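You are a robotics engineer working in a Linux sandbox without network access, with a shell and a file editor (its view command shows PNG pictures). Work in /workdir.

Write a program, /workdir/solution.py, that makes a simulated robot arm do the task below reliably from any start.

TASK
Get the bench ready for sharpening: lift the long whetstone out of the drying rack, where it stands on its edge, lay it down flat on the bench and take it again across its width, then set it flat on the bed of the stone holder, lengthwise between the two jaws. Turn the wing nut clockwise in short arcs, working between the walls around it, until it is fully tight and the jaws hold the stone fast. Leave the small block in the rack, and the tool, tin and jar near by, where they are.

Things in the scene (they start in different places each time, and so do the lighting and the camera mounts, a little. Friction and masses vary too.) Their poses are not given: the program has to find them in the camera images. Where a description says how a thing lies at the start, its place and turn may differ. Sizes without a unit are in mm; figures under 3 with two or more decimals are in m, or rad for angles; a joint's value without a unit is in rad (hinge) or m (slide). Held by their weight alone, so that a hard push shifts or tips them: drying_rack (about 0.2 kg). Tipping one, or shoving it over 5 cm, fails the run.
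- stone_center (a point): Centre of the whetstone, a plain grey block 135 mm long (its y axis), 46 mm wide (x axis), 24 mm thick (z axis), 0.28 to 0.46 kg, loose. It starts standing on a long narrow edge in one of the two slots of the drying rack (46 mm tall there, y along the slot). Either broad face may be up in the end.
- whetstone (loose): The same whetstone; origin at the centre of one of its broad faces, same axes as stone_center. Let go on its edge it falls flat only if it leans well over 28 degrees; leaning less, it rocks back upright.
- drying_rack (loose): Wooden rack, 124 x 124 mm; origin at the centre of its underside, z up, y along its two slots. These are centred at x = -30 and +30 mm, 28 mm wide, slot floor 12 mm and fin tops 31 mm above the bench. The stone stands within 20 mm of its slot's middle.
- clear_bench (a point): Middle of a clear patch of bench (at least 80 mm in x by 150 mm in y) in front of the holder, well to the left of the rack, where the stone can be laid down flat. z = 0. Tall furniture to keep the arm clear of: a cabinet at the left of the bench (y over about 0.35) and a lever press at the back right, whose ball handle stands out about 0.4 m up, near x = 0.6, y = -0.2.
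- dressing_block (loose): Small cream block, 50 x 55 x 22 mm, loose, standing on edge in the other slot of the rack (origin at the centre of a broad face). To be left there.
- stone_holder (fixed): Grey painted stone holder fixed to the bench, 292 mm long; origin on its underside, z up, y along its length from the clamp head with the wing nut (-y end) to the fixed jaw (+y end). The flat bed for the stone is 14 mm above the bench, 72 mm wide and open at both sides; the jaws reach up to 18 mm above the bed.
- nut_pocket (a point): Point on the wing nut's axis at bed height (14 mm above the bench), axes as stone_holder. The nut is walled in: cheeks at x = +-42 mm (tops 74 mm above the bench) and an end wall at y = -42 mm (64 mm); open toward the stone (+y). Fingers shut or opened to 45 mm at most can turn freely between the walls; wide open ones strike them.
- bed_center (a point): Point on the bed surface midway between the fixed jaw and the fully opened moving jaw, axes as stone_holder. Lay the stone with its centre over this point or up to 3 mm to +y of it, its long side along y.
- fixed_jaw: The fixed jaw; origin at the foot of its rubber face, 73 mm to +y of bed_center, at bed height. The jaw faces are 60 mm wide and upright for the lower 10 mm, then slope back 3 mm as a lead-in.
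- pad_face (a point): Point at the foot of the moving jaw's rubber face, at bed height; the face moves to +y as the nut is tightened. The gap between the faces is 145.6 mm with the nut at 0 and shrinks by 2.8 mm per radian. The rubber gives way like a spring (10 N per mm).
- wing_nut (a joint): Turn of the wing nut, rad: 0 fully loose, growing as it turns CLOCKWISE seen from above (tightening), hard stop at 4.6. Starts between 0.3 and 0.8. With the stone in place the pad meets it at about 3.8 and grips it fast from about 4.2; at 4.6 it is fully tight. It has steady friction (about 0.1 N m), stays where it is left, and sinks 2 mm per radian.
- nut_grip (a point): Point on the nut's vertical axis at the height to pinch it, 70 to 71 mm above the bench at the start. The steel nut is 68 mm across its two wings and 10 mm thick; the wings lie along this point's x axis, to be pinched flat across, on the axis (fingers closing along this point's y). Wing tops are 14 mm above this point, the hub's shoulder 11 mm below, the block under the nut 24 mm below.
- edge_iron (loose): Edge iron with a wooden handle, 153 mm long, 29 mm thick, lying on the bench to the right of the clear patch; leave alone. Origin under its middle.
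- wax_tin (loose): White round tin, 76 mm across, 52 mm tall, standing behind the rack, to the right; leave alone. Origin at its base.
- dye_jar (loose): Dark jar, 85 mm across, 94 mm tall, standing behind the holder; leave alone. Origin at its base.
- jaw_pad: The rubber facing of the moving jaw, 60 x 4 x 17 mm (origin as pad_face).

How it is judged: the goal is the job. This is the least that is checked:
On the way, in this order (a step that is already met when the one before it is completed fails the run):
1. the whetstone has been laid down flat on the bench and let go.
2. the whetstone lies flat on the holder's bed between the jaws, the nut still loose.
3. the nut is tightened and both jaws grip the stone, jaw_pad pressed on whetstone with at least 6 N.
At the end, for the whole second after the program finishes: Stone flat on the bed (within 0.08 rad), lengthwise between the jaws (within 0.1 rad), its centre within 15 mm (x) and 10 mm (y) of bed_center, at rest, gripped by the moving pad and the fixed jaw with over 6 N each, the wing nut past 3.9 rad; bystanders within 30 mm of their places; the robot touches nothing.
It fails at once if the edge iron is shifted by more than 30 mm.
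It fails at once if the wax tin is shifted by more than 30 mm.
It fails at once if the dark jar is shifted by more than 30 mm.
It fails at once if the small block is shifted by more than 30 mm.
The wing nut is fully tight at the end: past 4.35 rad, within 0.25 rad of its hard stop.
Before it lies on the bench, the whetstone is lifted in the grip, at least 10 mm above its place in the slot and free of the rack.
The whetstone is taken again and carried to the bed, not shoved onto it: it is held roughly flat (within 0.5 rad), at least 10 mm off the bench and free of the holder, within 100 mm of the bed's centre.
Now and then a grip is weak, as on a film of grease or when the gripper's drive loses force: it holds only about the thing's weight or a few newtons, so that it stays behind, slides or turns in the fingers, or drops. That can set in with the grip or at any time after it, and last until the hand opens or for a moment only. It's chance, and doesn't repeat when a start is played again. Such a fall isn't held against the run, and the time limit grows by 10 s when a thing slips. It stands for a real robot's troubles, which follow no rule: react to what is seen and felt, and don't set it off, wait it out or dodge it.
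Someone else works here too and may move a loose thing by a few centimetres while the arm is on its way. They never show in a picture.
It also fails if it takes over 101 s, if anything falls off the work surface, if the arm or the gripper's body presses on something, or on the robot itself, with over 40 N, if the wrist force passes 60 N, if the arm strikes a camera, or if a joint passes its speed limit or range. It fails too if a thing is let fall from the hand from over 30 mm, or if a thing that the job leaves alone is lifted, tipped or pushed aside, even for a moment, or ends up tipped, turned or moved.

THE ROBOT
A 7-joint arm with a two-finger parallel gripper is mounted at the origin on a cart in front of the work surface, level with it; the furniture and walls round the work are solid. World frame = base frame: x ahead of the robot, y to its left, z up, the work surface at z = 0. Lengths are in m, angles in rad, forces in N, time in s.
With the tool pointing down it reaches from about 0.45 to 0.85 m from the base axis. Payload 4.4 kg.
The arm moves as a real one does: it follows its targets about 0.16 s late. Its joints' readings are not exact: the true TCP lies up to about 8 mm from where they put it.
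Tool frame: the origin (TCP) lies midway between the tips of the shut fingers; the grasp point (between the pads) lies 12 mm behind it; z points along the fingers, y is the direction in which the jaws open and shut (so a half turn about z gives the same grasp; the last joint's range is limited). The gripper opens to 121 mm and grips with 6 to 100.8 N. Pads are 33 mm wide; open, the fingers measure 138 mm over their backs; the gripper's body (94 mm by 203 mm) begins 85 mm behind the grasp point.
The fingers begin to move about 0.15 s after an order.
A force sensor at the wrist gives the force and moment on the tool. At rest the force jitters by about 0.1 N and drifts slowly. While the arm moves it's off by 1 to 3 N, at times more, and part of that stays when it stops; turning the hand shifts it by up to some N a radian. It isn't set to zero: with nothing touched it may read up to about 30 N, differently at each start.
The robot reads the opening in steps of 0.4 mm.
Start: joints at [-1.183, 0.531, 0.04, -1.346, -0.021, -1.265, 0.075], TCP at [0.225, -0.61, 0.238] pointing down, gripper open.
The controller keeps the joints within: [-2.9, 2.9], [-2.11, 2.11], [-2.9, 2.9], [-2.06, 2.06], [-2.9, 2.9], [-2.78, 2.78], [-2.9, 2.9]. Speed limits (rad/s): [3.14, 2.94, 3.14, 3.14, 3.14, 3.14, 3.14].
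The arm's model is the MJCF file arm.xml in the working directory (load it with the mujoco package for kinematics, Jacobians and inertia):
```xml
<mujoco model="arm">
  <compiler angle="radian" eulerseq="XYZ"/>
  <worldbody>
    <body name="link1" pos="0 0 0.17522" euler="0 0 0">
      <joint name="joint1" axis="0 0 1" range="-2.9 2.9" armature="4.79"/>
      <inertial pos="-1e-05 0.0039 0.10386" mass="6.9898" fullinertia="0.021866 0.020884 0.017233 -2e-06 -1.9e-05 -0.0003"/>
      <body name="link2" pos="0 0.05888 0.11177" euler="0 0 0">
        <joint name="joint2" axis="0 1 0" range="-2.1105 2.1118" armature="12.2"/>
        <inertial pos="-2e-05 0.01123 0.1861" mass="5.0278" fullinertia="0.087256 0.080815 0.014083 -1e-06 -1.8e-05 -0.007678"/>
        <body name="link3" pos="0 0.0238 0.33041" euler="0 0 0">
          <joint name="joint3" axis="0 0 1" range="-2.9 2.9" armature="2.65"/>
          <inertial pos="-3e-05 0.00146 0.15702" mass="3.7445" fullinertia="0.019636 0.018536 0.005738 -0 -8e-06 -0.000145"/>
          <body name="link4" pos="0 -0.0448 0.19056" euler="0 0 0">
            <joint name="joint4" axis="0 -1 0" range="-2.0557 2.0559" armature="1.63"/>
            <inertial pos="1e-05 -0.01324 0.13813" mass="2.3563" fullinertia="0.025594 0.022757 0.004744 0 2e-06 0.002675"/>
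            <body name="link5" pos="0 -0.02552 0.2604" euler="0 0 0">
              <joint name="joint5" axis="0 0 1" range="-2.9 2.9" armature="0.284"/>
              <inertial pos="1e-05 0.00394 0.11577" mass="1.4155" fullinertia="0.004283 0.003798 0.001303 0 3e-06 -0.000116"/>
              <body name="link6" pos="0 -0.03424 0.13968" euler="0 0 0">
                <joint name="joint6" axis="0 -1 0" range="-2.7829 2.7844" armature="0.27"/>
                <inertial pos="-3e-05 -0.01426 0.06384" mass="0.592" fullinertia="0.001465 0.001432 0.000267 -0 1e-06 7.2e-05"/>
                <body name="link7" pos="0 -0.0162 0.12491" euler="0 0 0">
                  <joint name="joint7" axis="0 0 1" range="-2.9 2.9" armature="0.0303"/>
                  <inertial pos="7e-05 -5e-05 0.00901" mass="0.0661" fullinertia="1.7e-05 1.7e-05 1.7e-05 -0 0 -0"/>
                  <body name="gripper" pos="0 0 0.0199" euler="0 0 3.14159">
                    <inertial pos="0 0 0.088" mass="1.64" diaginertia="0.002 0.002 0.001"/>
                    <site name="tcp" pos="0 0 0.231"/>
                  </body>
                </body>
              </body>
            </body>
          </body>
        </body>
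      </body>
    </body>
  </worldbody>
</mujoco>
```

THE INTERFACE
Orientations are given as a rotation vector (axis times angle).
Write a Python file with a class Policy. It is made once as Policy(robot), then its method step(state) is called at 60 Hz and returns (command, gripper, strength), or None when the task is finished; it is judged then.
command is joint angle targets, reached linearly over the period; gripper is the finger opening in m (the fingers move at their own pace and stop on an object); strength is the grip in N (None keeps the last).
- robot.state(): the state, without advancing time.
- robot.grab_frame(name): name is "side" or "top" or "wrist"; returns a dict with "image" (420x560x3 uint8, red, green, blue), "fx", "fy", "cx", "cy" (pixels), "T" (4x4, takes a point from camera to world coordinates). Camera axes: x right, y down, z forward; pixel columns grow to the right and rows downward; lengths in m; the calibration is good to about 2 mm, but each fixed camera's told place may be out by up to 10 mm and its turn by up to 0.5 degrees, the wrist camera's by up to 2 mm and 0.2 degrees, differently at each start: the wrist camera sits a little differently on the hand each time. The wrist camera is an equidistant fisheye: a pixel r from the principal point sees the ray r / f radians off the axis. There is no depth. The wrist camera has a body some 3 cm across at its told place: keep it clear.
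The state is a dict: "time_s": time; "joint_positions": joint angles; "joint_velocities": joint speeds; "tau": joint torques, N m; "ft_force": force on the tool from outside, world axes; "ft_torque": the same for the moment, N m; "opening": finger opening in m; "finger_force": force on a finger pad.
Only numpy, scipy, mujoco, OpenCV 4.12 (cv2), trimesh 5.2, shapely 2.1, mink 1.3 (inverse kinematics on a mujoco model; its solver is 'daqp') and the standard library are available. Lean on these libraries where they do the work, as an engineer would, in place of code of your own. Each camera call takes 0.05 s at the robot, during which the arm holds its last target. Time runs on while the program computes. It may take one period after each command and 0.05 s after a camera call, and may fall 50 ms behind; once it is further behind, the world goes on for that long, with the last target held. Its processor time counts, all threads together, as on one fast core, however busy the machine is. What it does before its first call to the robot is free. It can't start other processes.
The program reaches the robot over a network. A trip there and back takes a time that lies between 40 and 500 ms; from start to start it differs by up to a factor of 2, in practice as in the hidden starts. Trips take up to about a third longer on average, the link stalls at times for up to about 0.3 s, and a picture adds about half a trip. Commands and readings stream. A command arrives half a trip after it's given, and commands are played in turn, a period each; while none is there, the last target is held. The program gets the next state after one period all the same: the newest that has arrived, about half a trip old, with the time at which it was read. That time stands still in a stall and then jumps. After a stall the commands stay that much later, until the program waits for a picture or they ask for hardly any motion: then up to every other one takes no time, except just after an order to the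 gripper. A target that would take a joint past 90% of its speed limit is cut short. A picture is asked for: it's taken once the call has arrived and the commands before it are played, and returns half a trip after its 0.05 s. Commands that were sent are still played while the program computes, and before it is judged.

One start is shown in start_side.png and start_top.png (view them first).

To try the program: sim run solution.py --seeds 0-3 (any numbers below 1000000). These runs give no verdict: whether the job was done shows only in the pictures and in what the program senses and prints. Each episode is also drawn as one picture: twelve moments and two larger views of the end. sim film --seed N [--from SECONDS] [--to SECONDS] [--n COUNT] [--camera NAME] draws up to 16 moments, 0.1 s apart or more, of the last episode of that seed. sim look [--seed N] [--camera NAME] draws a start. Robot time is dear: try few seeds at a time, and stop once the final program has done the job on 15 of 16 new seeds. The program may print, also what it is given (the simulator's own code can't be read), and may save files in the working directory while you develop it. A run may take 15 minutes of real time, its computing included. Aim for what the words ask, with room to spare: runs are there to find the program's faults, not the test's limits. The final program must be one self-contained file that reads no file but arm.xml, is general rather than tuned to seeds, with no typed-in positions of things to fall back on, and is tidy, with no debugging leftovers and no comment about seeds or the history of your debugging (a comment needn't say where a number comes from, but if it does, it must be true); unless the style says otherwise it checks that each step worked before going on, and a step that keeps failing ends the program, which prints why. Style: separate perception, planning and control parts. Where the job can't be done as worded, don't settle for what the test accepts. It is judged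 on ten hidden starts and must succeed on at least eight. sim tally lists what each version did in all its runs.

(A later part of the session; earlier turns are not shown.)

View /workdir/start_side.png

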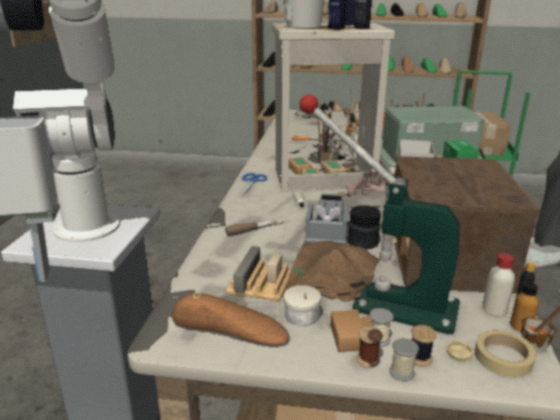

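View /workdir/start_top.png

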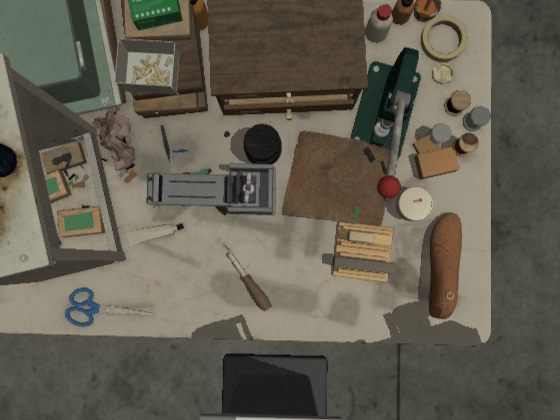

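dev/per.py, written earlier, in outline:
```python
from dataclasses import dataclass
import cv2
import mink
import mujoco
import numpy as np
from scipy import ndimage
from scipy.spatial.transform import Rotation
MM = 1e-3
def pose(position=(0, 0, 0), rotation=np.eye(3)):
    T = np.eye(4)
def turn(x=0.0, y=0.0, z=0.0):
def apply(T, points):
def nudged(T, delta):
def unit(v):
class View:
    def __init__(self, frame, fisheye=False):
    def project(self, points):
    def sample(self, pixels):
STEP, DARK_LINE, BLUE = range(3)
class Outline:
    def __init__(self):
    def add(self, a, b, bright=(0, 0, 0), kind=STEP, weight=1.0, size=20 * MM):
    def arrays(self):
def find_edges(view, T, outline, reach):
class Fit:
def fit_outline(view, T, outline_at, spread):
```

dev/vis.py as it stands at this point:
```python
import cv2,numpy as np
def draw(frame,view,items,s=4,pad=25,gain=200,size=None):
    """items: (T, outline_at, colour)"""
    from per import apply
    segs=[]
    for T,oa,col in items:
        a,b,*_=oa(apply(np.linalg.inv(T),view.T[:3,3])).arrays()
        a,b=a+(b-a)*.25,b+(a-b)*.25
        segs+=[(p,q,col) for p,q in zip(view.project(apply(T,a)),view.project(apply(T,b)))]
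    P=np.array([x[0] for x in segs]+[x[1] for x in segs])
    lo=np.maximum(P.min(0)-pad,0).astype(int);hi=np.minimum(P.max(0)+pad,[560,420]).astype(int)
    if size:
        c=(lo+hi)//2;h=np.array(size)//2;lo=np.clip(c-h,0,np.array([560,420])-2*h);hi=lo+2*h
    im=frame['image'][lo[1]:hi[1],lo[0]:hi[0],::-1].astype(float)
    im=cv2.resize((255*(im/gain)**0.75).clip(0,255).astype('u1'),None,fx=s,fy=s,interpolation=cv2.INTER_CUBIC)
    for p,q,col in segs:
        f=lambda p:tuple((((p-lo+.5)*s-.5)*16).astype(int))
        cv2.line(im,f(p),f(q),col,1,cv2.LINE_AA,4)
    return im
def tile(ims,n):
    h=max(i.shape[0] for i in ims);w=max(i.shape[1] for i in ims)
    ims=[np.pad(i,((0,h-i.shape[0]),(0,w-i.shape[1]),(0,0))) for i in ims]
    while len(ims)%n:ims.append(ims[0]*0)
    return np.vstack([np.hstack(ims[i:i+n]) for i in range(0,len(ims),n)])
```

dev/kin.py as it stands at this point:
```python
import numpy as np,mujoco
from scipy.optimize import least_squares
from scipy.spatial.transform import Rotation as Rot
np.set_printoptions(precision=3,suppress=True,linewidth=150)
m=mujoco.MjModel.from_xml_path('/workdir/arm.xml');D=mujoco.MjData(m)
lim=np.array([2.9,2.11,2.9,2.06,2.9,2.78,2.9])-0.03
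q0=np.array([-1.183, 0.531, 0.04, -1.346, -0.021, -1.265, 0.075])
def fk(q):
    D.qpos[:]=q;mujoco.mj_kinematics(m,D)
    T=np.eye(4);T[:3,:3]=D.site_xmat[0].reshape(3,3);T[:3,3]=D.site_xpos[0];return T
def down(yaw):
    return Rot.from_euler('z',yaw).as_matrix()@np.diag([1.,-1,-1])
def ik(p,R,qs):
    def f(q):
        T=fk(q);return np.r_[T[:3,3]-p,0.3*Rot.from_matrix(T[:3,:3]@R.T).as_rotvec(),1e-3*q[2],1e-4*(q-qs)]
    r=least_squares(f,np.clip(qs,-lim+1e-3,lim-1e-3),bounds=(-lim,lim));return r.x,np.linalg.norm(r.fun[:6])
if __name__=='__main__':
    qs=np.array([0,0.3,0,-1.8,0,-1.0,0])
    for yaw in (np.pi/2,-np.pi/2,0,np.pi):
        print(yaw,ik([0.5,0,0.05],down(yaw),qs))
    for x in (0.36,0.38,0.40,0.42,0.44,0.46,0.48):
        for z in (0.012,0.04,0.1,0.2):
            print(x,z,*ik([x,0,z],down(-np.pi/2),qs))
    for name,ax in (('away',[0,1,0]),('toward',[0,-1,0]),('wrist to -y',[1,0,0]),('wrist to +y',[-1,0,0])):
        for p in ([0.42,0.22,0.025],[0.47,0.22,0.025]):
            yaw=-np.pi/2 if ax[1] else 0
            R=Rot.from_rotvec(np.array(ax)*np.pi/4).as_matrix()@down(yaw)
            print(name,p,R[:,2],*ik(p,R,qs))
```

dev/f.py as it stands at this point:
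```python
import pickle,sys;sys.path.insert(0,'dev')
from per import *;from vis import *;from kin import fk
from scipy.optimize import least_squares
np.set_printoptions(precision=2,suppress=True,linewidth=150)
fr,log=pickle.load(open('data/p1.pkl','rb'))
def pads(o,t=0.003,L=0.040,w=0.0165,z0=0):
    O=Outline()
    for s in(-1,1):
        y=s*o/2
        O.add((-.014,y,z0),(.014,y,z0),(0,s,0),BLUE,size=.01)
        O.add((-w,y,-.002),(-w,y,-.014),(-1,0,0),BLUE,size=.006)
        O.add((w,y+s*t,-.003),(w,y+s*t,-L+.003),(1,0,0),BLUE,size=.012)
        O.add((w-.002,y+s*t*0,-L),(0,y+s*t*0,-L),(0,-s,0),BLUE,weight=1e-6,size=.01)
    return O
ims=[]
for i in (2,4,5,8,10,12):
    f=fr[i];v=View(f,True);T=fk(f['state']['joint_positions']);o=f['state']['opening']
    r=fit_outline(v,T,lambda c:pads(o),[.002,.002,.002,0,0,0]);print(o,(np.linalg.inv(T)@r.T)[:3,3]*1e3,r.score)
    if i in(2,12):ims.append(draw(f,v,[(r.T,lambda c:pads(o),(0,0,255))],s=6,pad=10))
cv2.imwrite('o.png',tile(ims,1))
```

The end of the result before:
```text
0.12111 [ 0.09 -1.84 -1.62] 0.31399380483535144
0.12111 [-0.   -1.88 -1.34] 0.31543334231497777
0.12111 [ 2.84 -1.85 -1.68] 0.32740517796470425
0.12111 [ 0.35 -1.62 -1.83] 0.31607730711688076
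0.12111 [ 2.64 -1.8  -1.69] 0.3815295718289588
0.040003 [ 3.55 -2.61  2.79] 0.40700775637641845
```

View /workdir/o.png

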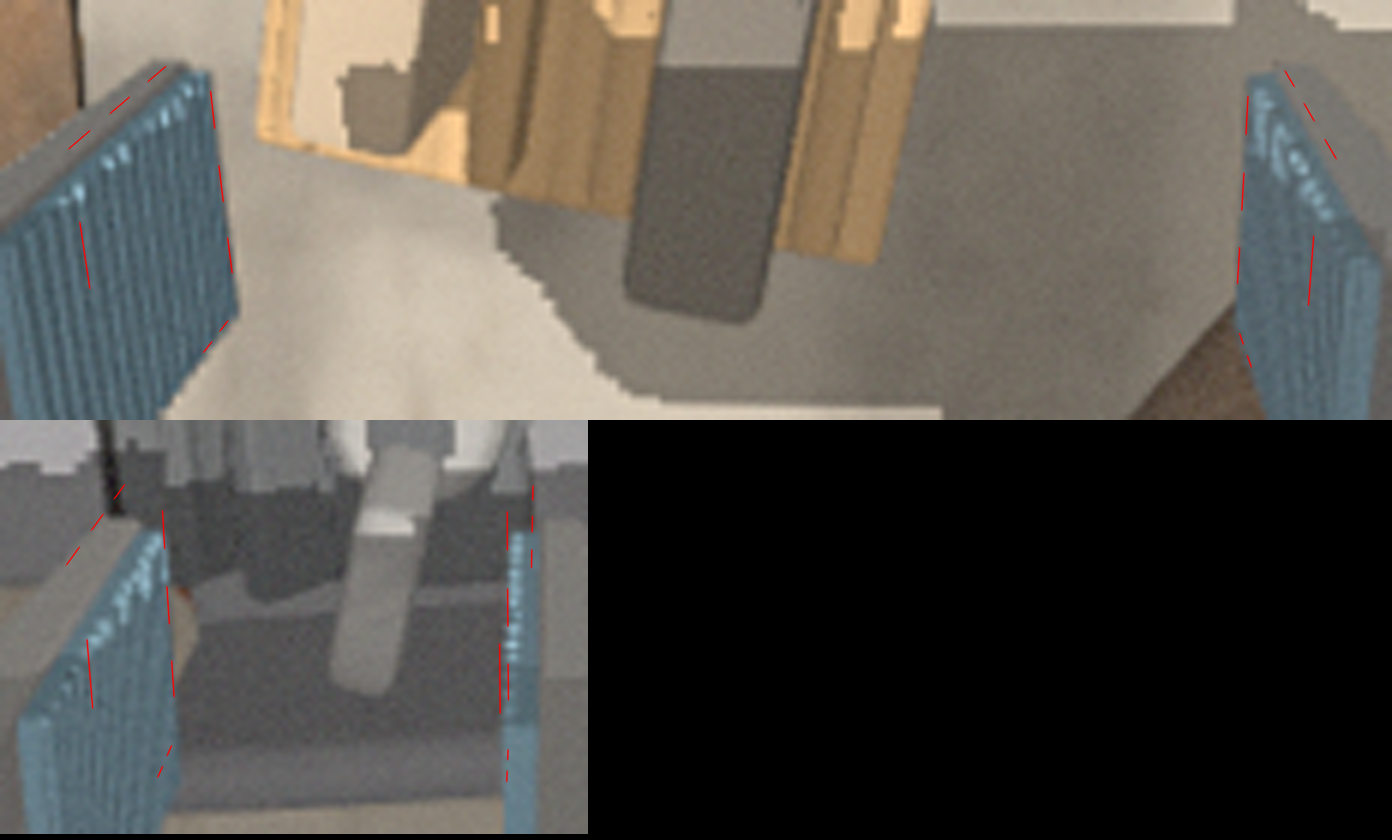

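```bash
cd /workdir; cat > dev/ba.py <<'E'
from per import *
from scipy.optimize import least_squares
def shape_fit(views,Ts,make,p0,free,spread,iters=6,reach=4,prior=0.003):
    """make(params,i,cam)->Outline ; per-view pose free by spread"""
    p=dict(p0);Ts=list(Ts);spread=np.array(spread)
    for it in range(iters):
        obs=[]
        for i,(v,T) in enumerate(zip(views,Ts)):
            cam=apply(np.linalg.inv(T),v.T[:3,3]);O=make(p,i,cam);a,b,br,k,w=O.arrays()
            # keep indices via weights
            O2=Outline();O2.pieces=[(x[0],x[1],x[2],x[3],j) for j,x in enumerate(O.pieces)]
            place,st,J,idx=find_edges(v,T,O2,reach)
            q=st*np.exp(-.5*(place/(2.0 if it<3 else 1.2))**2);pick=q.argmax(1);r=np.arange(len(pick))
            pa,pb=v.project(apply(T,a[idx])),v.project(apply(T,b[idx]));n=unit(pb-pa)@np.array([[0,1.],[-1,0]])
            tgt=v.project(apply(T,(a[idx]+b[idx])/2))+n*place[r,pick][:,None]
            obs.append((cam,idx,n,tgt,np.sqrt(q[r,pick]*w[idx]),len(a)))
        def f(x):
            pp=dict(p);
            for j,k in enumerate(free):pp[k]=p[k]+x[j]*1e-3
            out=[x[:len(free)]*0.02]
            for i,(cam,idx,n,tgt,w,N) in enumerate(obs):
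                d=x[len(free)+6*i:][:6];a,b,*_=make(pp,i,cam).arrays();assert len(a)==N
                out+=[w*np.sum((views[i].project(apply(nudged(Ts[i],d*spread),(a[idx]+b[idx])/2))-tgt)*n,1),d*0.3]
            return np.concatenate(out)
        r=least_squares(f,np.zeros(len(free)+6*len(views)),loss='soft_l1',f_scale=.5,diff_step=None,max_nfev=6)
        for j,k in enumerate(free):p[k]+=r.x[j]*1e-3
        Ts=[nudged(T,r.x[len(free)+6*i:][:6]*spread) for i,T in enumerate(Ts)]
    print({k:round(p[k]*1e3,2) for k in free},'rms',np.sqrt(np.mean(r.fun**2)))
    return p,Ts
E
cat > dev/f.py <<'E'
import pickle,sys;sys.path.insert(0,'dev')
from ba import *;from vis import *;from kin import fk
np.set_printoptions(precision=2,suppress=True,linewidth=150)
fr,log=pickle.load(open('data/p1.pkl','rb'))
def pads(o,p):
    O=Outline();w,t,L,g=p['w'],p['t'],p['L'],p['g']
    for s in(-1,1):
        y=s*(o/2+g)
        for x in(-.012,-.004,.004):O.add((x,y,0),(x+.008,y,0),(0,s,0),BLUE)
        if o>0.1 or s<0:
            for z in(-.002,-.008):O.add((-w,y,z),(-w,y,z-.006),(-1,0,0),BLUE)
        for z in(-.004,-.016,-.028):O.add((w,y+s*t,z),(w,y+s*t,z-.012),(1,0,0),BLUE)
        for x in (.012,.007):O.add((x,y+s*t,-L),(x-.005,y+s*t,-L),(0,-s,0),BLUE)
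    return O
I=(2,4,5,8,10,12,13,14,15,16)
V=[View(fr[i],True) for i in I];T0=[fk(fr[i]['state']['joint_positions']) for i in I];o=[fr[i]['state']['opening'] for i in I]
p,Ts=shape_fit(V,[nudged(T,np.array([0,-.0018,0,0,0,0])) for T in T0],lambda p,i,c:pads(o[i],p),dict(w=.0145,t=.003,L=.052,g=0),['w','t','L'],[.002,.002,.002,0,0,0])
for a,b in zip(T0,Ts):print((np.linalg.inv(a)@b)[:3,3]*1e3)
cv2.imwrite('o.png',tile([draw(fr[I[i]],V[i],[(Ts[i],lambda c:pads(o[i],p),(0,0,255))],s=5,pad=10) for i in(0,5)],1))
E
python dev/f.py
```

View /workdir/o.png

```text
{'w': np.float64(6.99), 't': np.float64(3.41), 'L': np.float64(54.45)} rms 0.19220720221802776
[-0.19 -1.9  -1.62]
[ 0.67 -1.95 -1.49]
[-1.41 -1.87 -1.65]
[-0.03 -1.74 -1.64]
[ 3.44 -1.91 -1.58]
[-0.53 -2.52  2.06]
[ 0.48 -2.45  1.92]
[ 1.4  -2.46  1.36]
[ 2.73 -2.47  1.3 ]
[ 2.35 -2.44  1.6 ]
```

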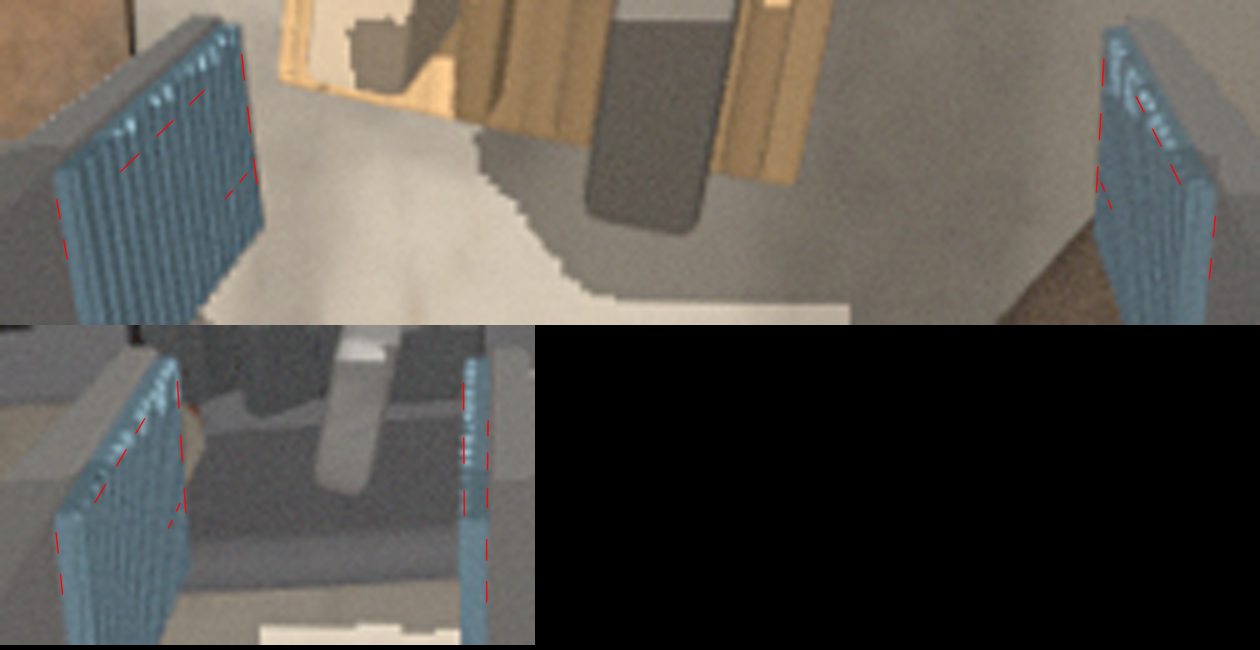

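```bash
cd /workdir; sed -i 's/z-.006),(-1,0,0)/z-.006),(1,0,0)/; s/z-.012),(1,0,0)/z-.012),(-1,0,0)/; s/\[.w.,.t.,.L.\]/["w","t","L","g"]/; s/L=.052/L=.054/' dev/f.py; python dev/f.py
```

View /workdir/o.png

```text
{'w': np.float64(15.02), 't': np.float64(3.4), 'L': np.float64(53.76), 'g': np.float64(-0.59)} rms 0.1881933107905699
[-0.78 -1.72 -3.7 ]
[-0.81 -1.71 -3.56]
[-0.75 -1.64 -3.74]
[-0.71 -1.53 -3.72]
[-0.82 -1.65 -3.75]
[-1.23 -1.94 -2.85]
[-1.02 -1.91 -2.86]
[-1.07 -1.9  -3.58]
[-1.06 -1.96 -3.7 ]
[-1.18 -1.97 -3.18]
```

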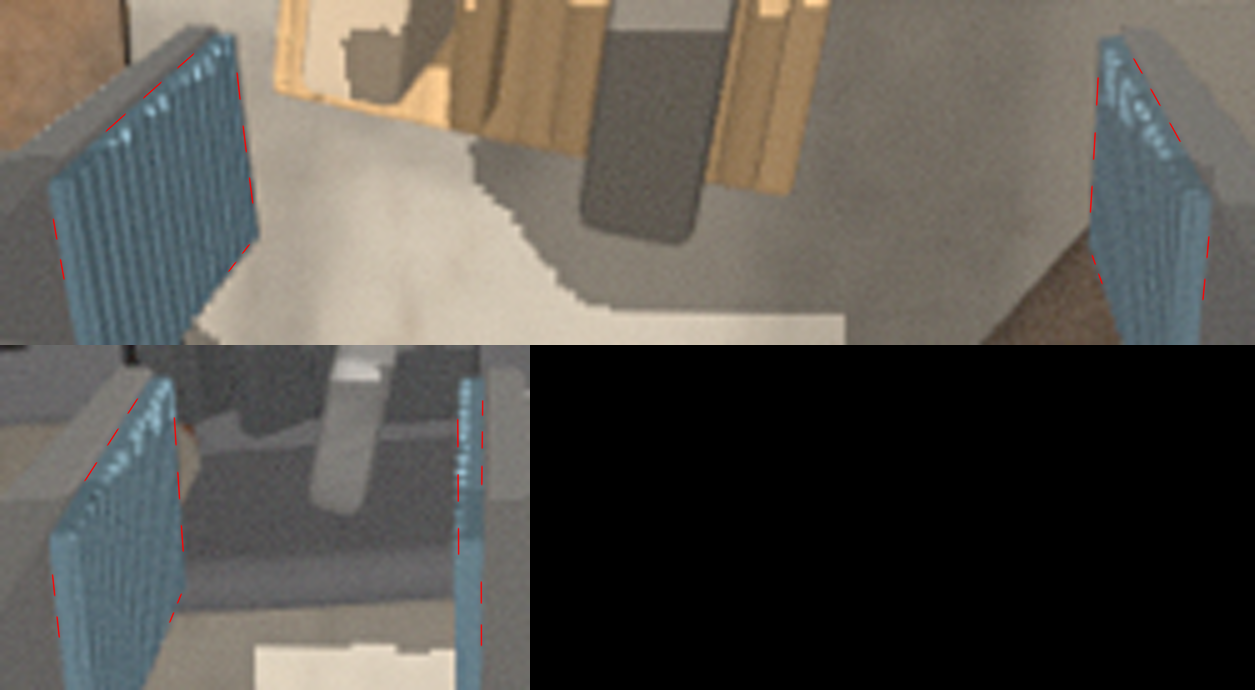

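```bash
cd /workdir; cat > dev/g.py <<'E'
import pickle,sys;sys.path.insert(0,'dev')
from ba import *;from vis import *;from kin import fk
np.set_printoptions(precision=2,suppress=True,linewidth=150)
fr,log=pickle.load(open('data/p1.pkl','rb'))
def mk(f):
    v=View(f,True);T=fk(f['state']['joint_positions']);o=f['state']['opening']
    v.T[:3,3]-=T[:3,:3]@np.array([-.0008,-.0017,-.001])
    v.valid[284:]=0
    for s in(-1,1):
        P=[(x,s*(o/2+y),z) for x in(-.018,.018) for y,z in((-.002,.001),(.011,.001),(-.002,-.1),(.028,-.1))]
        cv2.fillConvexPoly(v.valid,cv2.convexHull(v.project(apply(T,P)).astype('i4')),0)
    return v
def rod(O,a,b,r,cam,n):
    a,b=np.array(a),np.array(b)
    side=unit(np.cross(b-a,cam-a))
    for s in(-1,1):O.add(a+s*r*side,b+s*r*side,size=np.linalg.norm(b-a)/n)
def holder(p,i,cam):
    O=Outline()
    for s in(-1,1):
        O.add((s*p['gx'],p['g0']+.003,0),(s*p['gx'],p['g1']-.003,0),kind=DARK_LINE)
        O.add((s*p['gx']-.0006,p['g0'],0),(s*p['gx']+.0006,p['g0'],0),(0,-1,0))
        O.add((s*p['gx']-.0006,p['g1'],0),(s*p['gx']+.0006,p['g1'],0),(0,1,0))
        if s*cam[0]<.03:O.add((s*p['bx'],-.06,-.001),(s*p['bx'],.06,-.001),weight=.3,size=.03)
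        rod(O,(s*p['rx'],p['ny']-.04,p['rz']),(s*p['rx'],p['ny']+.03,p['rz']),p['rr'],cam,3)
    rod(O,(-.03,p['ey'],p['ez']),(.03,p['ey'],p['ez']),p['er'],cam,3)
    if cam[1]<.07:
        O.add((-.027,.073,0),(.027,.073,0),(0,-1,0))
        O.add((-.027,p['jy'],p['jz']),(.027,p['jy'],p['jz']),(0,1,0))
    for k in range(12):
        a=k*np.pi/6-.3
        if abs(np.sin(a+.3))>.6:
            c=np.array([0,p['hy'],p['hz']]);e=np.array([np.cos(a),np.sin(a),0]);t=np.array([-e[1],e[0],0])*.002
            O.add(c+e*p['hr']-t,c+e*p['hr']+t,-e)
    return O
I=(8,10,11,12,13,14,15,16,5)
V=[mk(fr[i]) for i in I]
yaw=np.radians(4.8);T0=pose([.6437,.225,.012],turn(z=yaw))@pose([0,-.0055,0])
p0=dict(gx=.017,g0=-.0465,g1=.0575,bx=.036,rx=.048,rz=.054,rr=.006,ny=-.124,ey=-.172,ez=.044,er=.006,jy=.077,jz=.017,hy=-.124,hz=.042,hr=.012)
Ts=[fit_outline(v,T0,lambda c:holder(p0,0,c),[.003,.003,.003,0,0,.01]).T for v in V]
p,Ts=shape_fit(V,Ts,holder,p0,[k for k in p0 if k!='ny'],[.003,.003,.003,.003,.003,.01],iters=8)
for T in Ts:print(T[:3,3]*1e3,Rotation.from_matrix(T[:3,:3]).as_rotvec()*1e3)
cv2.imwrite('o.png',tile([draw(fr[I[i]],V[i],[(Ts[i],lambda c:holder(p,0,c),(0,0,255))],s=3,size=(290,290)) for i in(0,3,6,7)],2))
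E
python dev/g.py
```

View /workdir/o.png

```text
{'gx': np.float64(16.94), 'g0': np.float64(-47.86), 'g1': np.float64(56.99), 'bx': np.float64(35.42), 'rx': np.float64(47.19), 'rz': np.float64(57.07), 'rr': np.float64(4.56), 'ey': np.float64(-172.01), 'ez': np.float64(47.33), 'er': np.float64(4.86), 'jy': np.float64(77.2), 'jz': np.float64(14.65), 'hy': np.float64(-124.59), 'hz': np.float64(40.93), 'hr': np.float64(12.22)} rms 0.23442533173690275
[644.29 220.12  11.92] [10.19 11.67 75.73]
[644.61 220.08  10.85] [ 2.3   7.53 72.96]
[644.98 219.85  12.24] [ 4.86  0.31 67.42]
[643.96 219.49  12.84] [ 5.6   7.36 75.06]
[643.57 221.95   7.17] [-17.89  15.01  79.12]
[644.5 219.4  10.6] [ 0.15  0.32 72.25]
[643.83 220.96  11.1 ] [ 1.64  4.86 76.42]
[645.7  217.59  14.94] [ 5.58 -8.69 69.52]
[643.61 221.91  11.24] [ 6.7   7.7  80.01]
```

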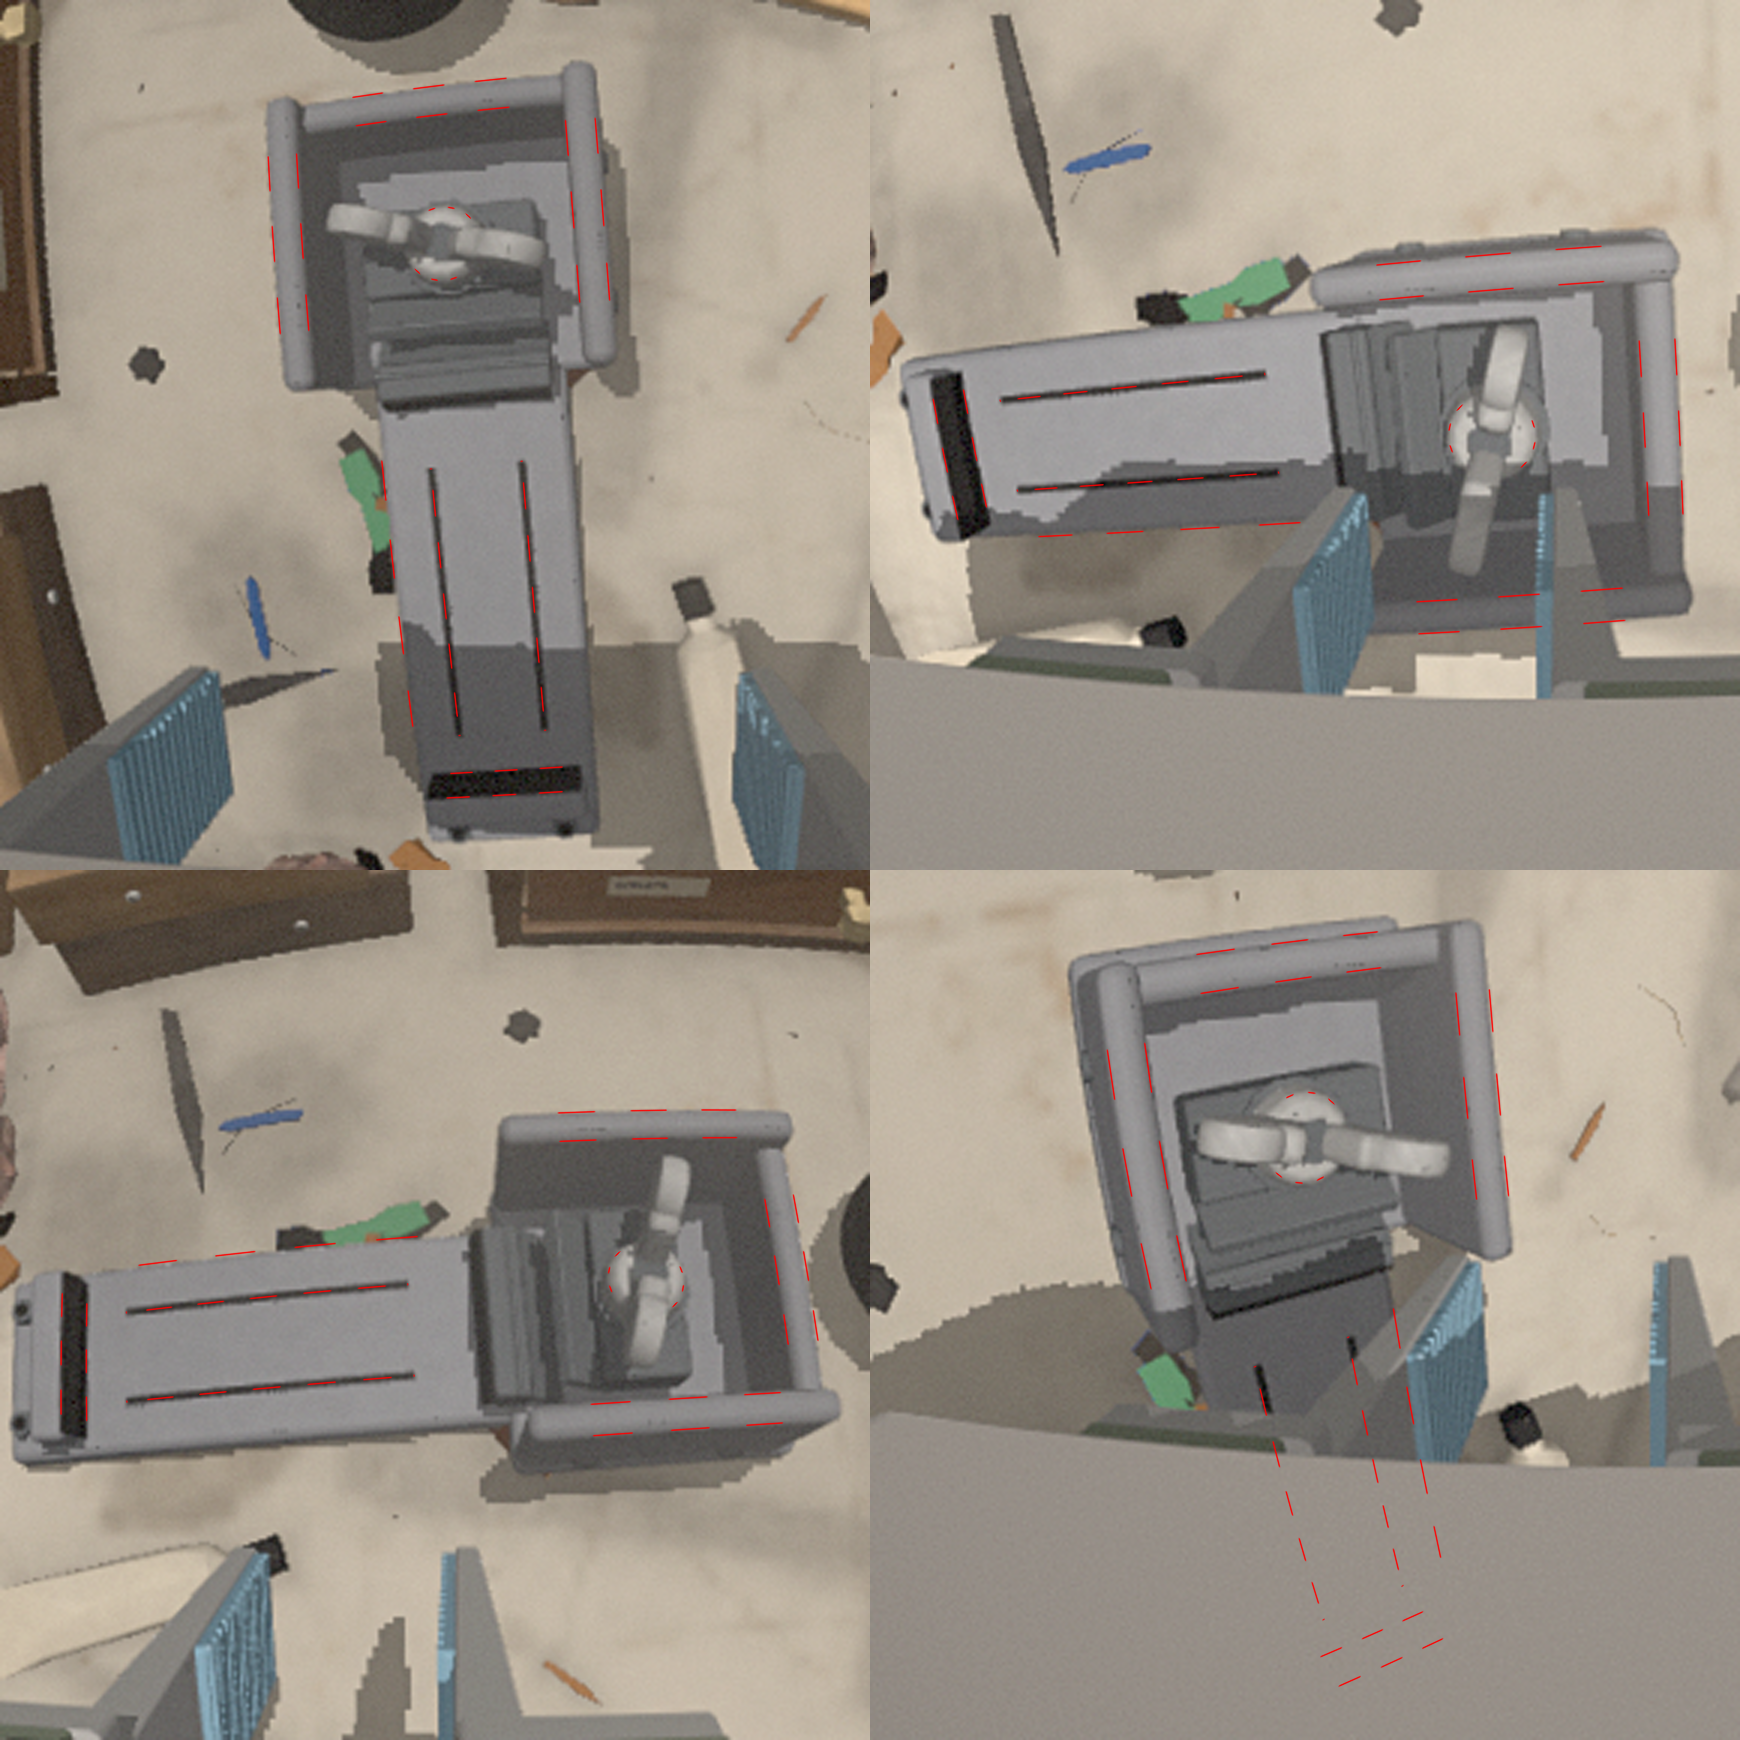

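```bash
cd /workdir; cat > dev/reg.py <<'E'
# approximate calibration for `sim look` pictures: register them to the seed-1 picture
import pickle,numpy as np,cv2,glob
f=pickle.load(open('data/p0.pkl','rb'))['top']
sift=cv2.SIFT_create(contrastThreshold=0.01);g=lambda i:cv2.resize(cv2.cvtColor(i,cv2.COLOR_RGB2GRAY),None,fx=2,fy=2)
mask=np.zeros((840,1120),'u1');mask[100:690,100:1000]=255
k0,d0=sift.detectAndCompute(g(f['image']),mask);out={}
K=np.array([[f['fx'],0,f['cx']],[0,f['fy'],f['cy']],[0,0,1]])
for s in range(1,49):
    im=cv2.imread(f'data/top/{s}.png')[...,::-1].copy();k,d=sift.detectAndCompute(g(im),None)
    m=[a for a,b in cv2.BFMatcher().knnMatch(d0,d,k=2) if a.distance<.8*b.distance]
    p0=np.array([k0[a.queryIdx].pt for a in m])/2;p=np.array([k[a.trainIdx].pt for a in m])/2
    H,inl=cv2.findHomography(p0,p,cv2.RANSAC,1.5);inl=inl[:,0]>0
    r=np.c_[p0[inl],np.ones(inl.sum())]@np.linalg.inv(K).T@f['T'][:3,:3].T;P=f['T'][:3,3]+r*((0.01-f['T'][2,3])/r[:,2:])
    Ti=np.linalg.inv(f['T']);ok,rv,tv=cv2.solvePnP(P,p[inl],K,None,cv2.Rodrigues(Ti[:3,:3])[0],Ti[:3,3].copy().reshape(3,1),True)
    T=np.eye(4);T[:3,:3]=cv2.Rodrigues(rv)[0];T[:3,3]=tv[:,0];out[s]=dict(f,image=im,T=np.linalg.inv(T));print(s,inl.sum(),out[s]['T'][:3,3].round(3),end=' | ')
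pickle.dump(out,open('data/tops.pkl','wb'))
E
python dev/reg.py; python - <<'E'
import pickle,sys;sys.path.insert(0,'/workdir/dev')
from per import *;from vis import *
t=pickle.load(open('/workdir/data/tops.pkl','rb'));rows=[]
for s in (1,2,4,6,11,20):
    v=View(t[s]);X,Y=np.meshgrid(np.arange(.8,.28,-.002),np.arange(.4,-.4,-.002),indexing='ij')
    c,_=v.sample(v.project(np.stack([X,Y,0*X],-1)));c=c-np.median(c[120:240,80:300].reshape(-1,3),0)
    rows+=[np.clip(128+c[...,0]*150,0,255),np.clip(128+c[...,1]*200,0,255),np.clip(128+c[...,2]*600,0,255)]
cv2.imwrite('/workdir/o.png',tile([np.dstack([r.astype('u1')]*3) for r in rows],3))
E
```

View /workdir/o.png

```text
1 1742 [ 0.503 -0.006  1.379] | 2 327 [ 0.49  -0.022  1.4  ] | 3 499 [ 0.488 -0.012  1.396] | 4 441 [ 0.505 -0.007  1.378] | 5 426 [ 0.482 -0.007  1.407] | 6 338 [ 0.502 -0.027  1.403] | 7 455 [0.514 0.008 1.375] | 8 383 [4.870e-01 1.000e-03 1.393e+00] | 9 401 [ 0.492 -0.012  1.403] | 10 512 [ 0.488 -0.012  1.407] | 11 329 [ 0.498 -0.016  1.374] | 12 501 [ 0.488 -0.015  1.408] | 13 483 [ 0.508 -0.021  1.383] | 14 414 [ 0.497 -0.014  1.375] | 15 401 [ 0.5   -0.022  1.374] | 16 464 [ 0.486 -0.01   1.405] | 17 471 [ 5.030e-01 -1.000e-03  1.372e+00] | 18 380 [ 0.486 -0.018  1.407] | 19 473 [ 0.489 -0.018  1.407] | 20 192 [ 4.950e-01 -1.000e-03  1.394e+00] | 21 510 [ 0.491 -0.015  1.404] | 22 400 [ 0.497 -0.009  1.408] | 23 275 [ 0.478 -0.003  1.401] | 24 419 [ 0.495 -0.009  1.383] | 25 342 [0.475 0.007 1.398] | 26 353 [ 0.5   -0.03   1.398] | 27 544 [ 0.487 -0.011  1.412] | 28 476 [ 0.493 -0.011  1.38 ] | 29 504 [ 0.488 -0.014  1.392] | 30 410 [0.478 0.003 1.403] | 31 474 [0.477 0.005 1.399] | 32 414 [ 0.491 -0.004  1.394] | 33 397 [ 0.503 -0.027  1.396] | 34 490 [ 0.502 -0.008  1.388] | 35 373 [ 0.499 -0.008  1.388] | 36 416 [ 0.49  -0.017  1.39 ] | 37 444 [4.990e-01 1.000e-03 1.398e+00] | 38 332 [ 0.503 -0.027  1.377] | 39 382 [ 0.499 -0.022  1.399] | 40 319 [ 0.495 -0.021  1.377] | 41 433 [ 0.49  -0.01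   1.388] | 42 355 [ 0.501 -0.035  1.389] | 43 446 [0.499 0.008 1.397] | 44 558 [ 0.496 -0.01   1.393] | 45 358 [ 0.499 -0.011  1.392] | 46 376 [ 0.491 -0.01   1.378] | 47 386 [ 0.504 -0.018  1.375] | 48 565 [0.488 0.002 1.405] |
```

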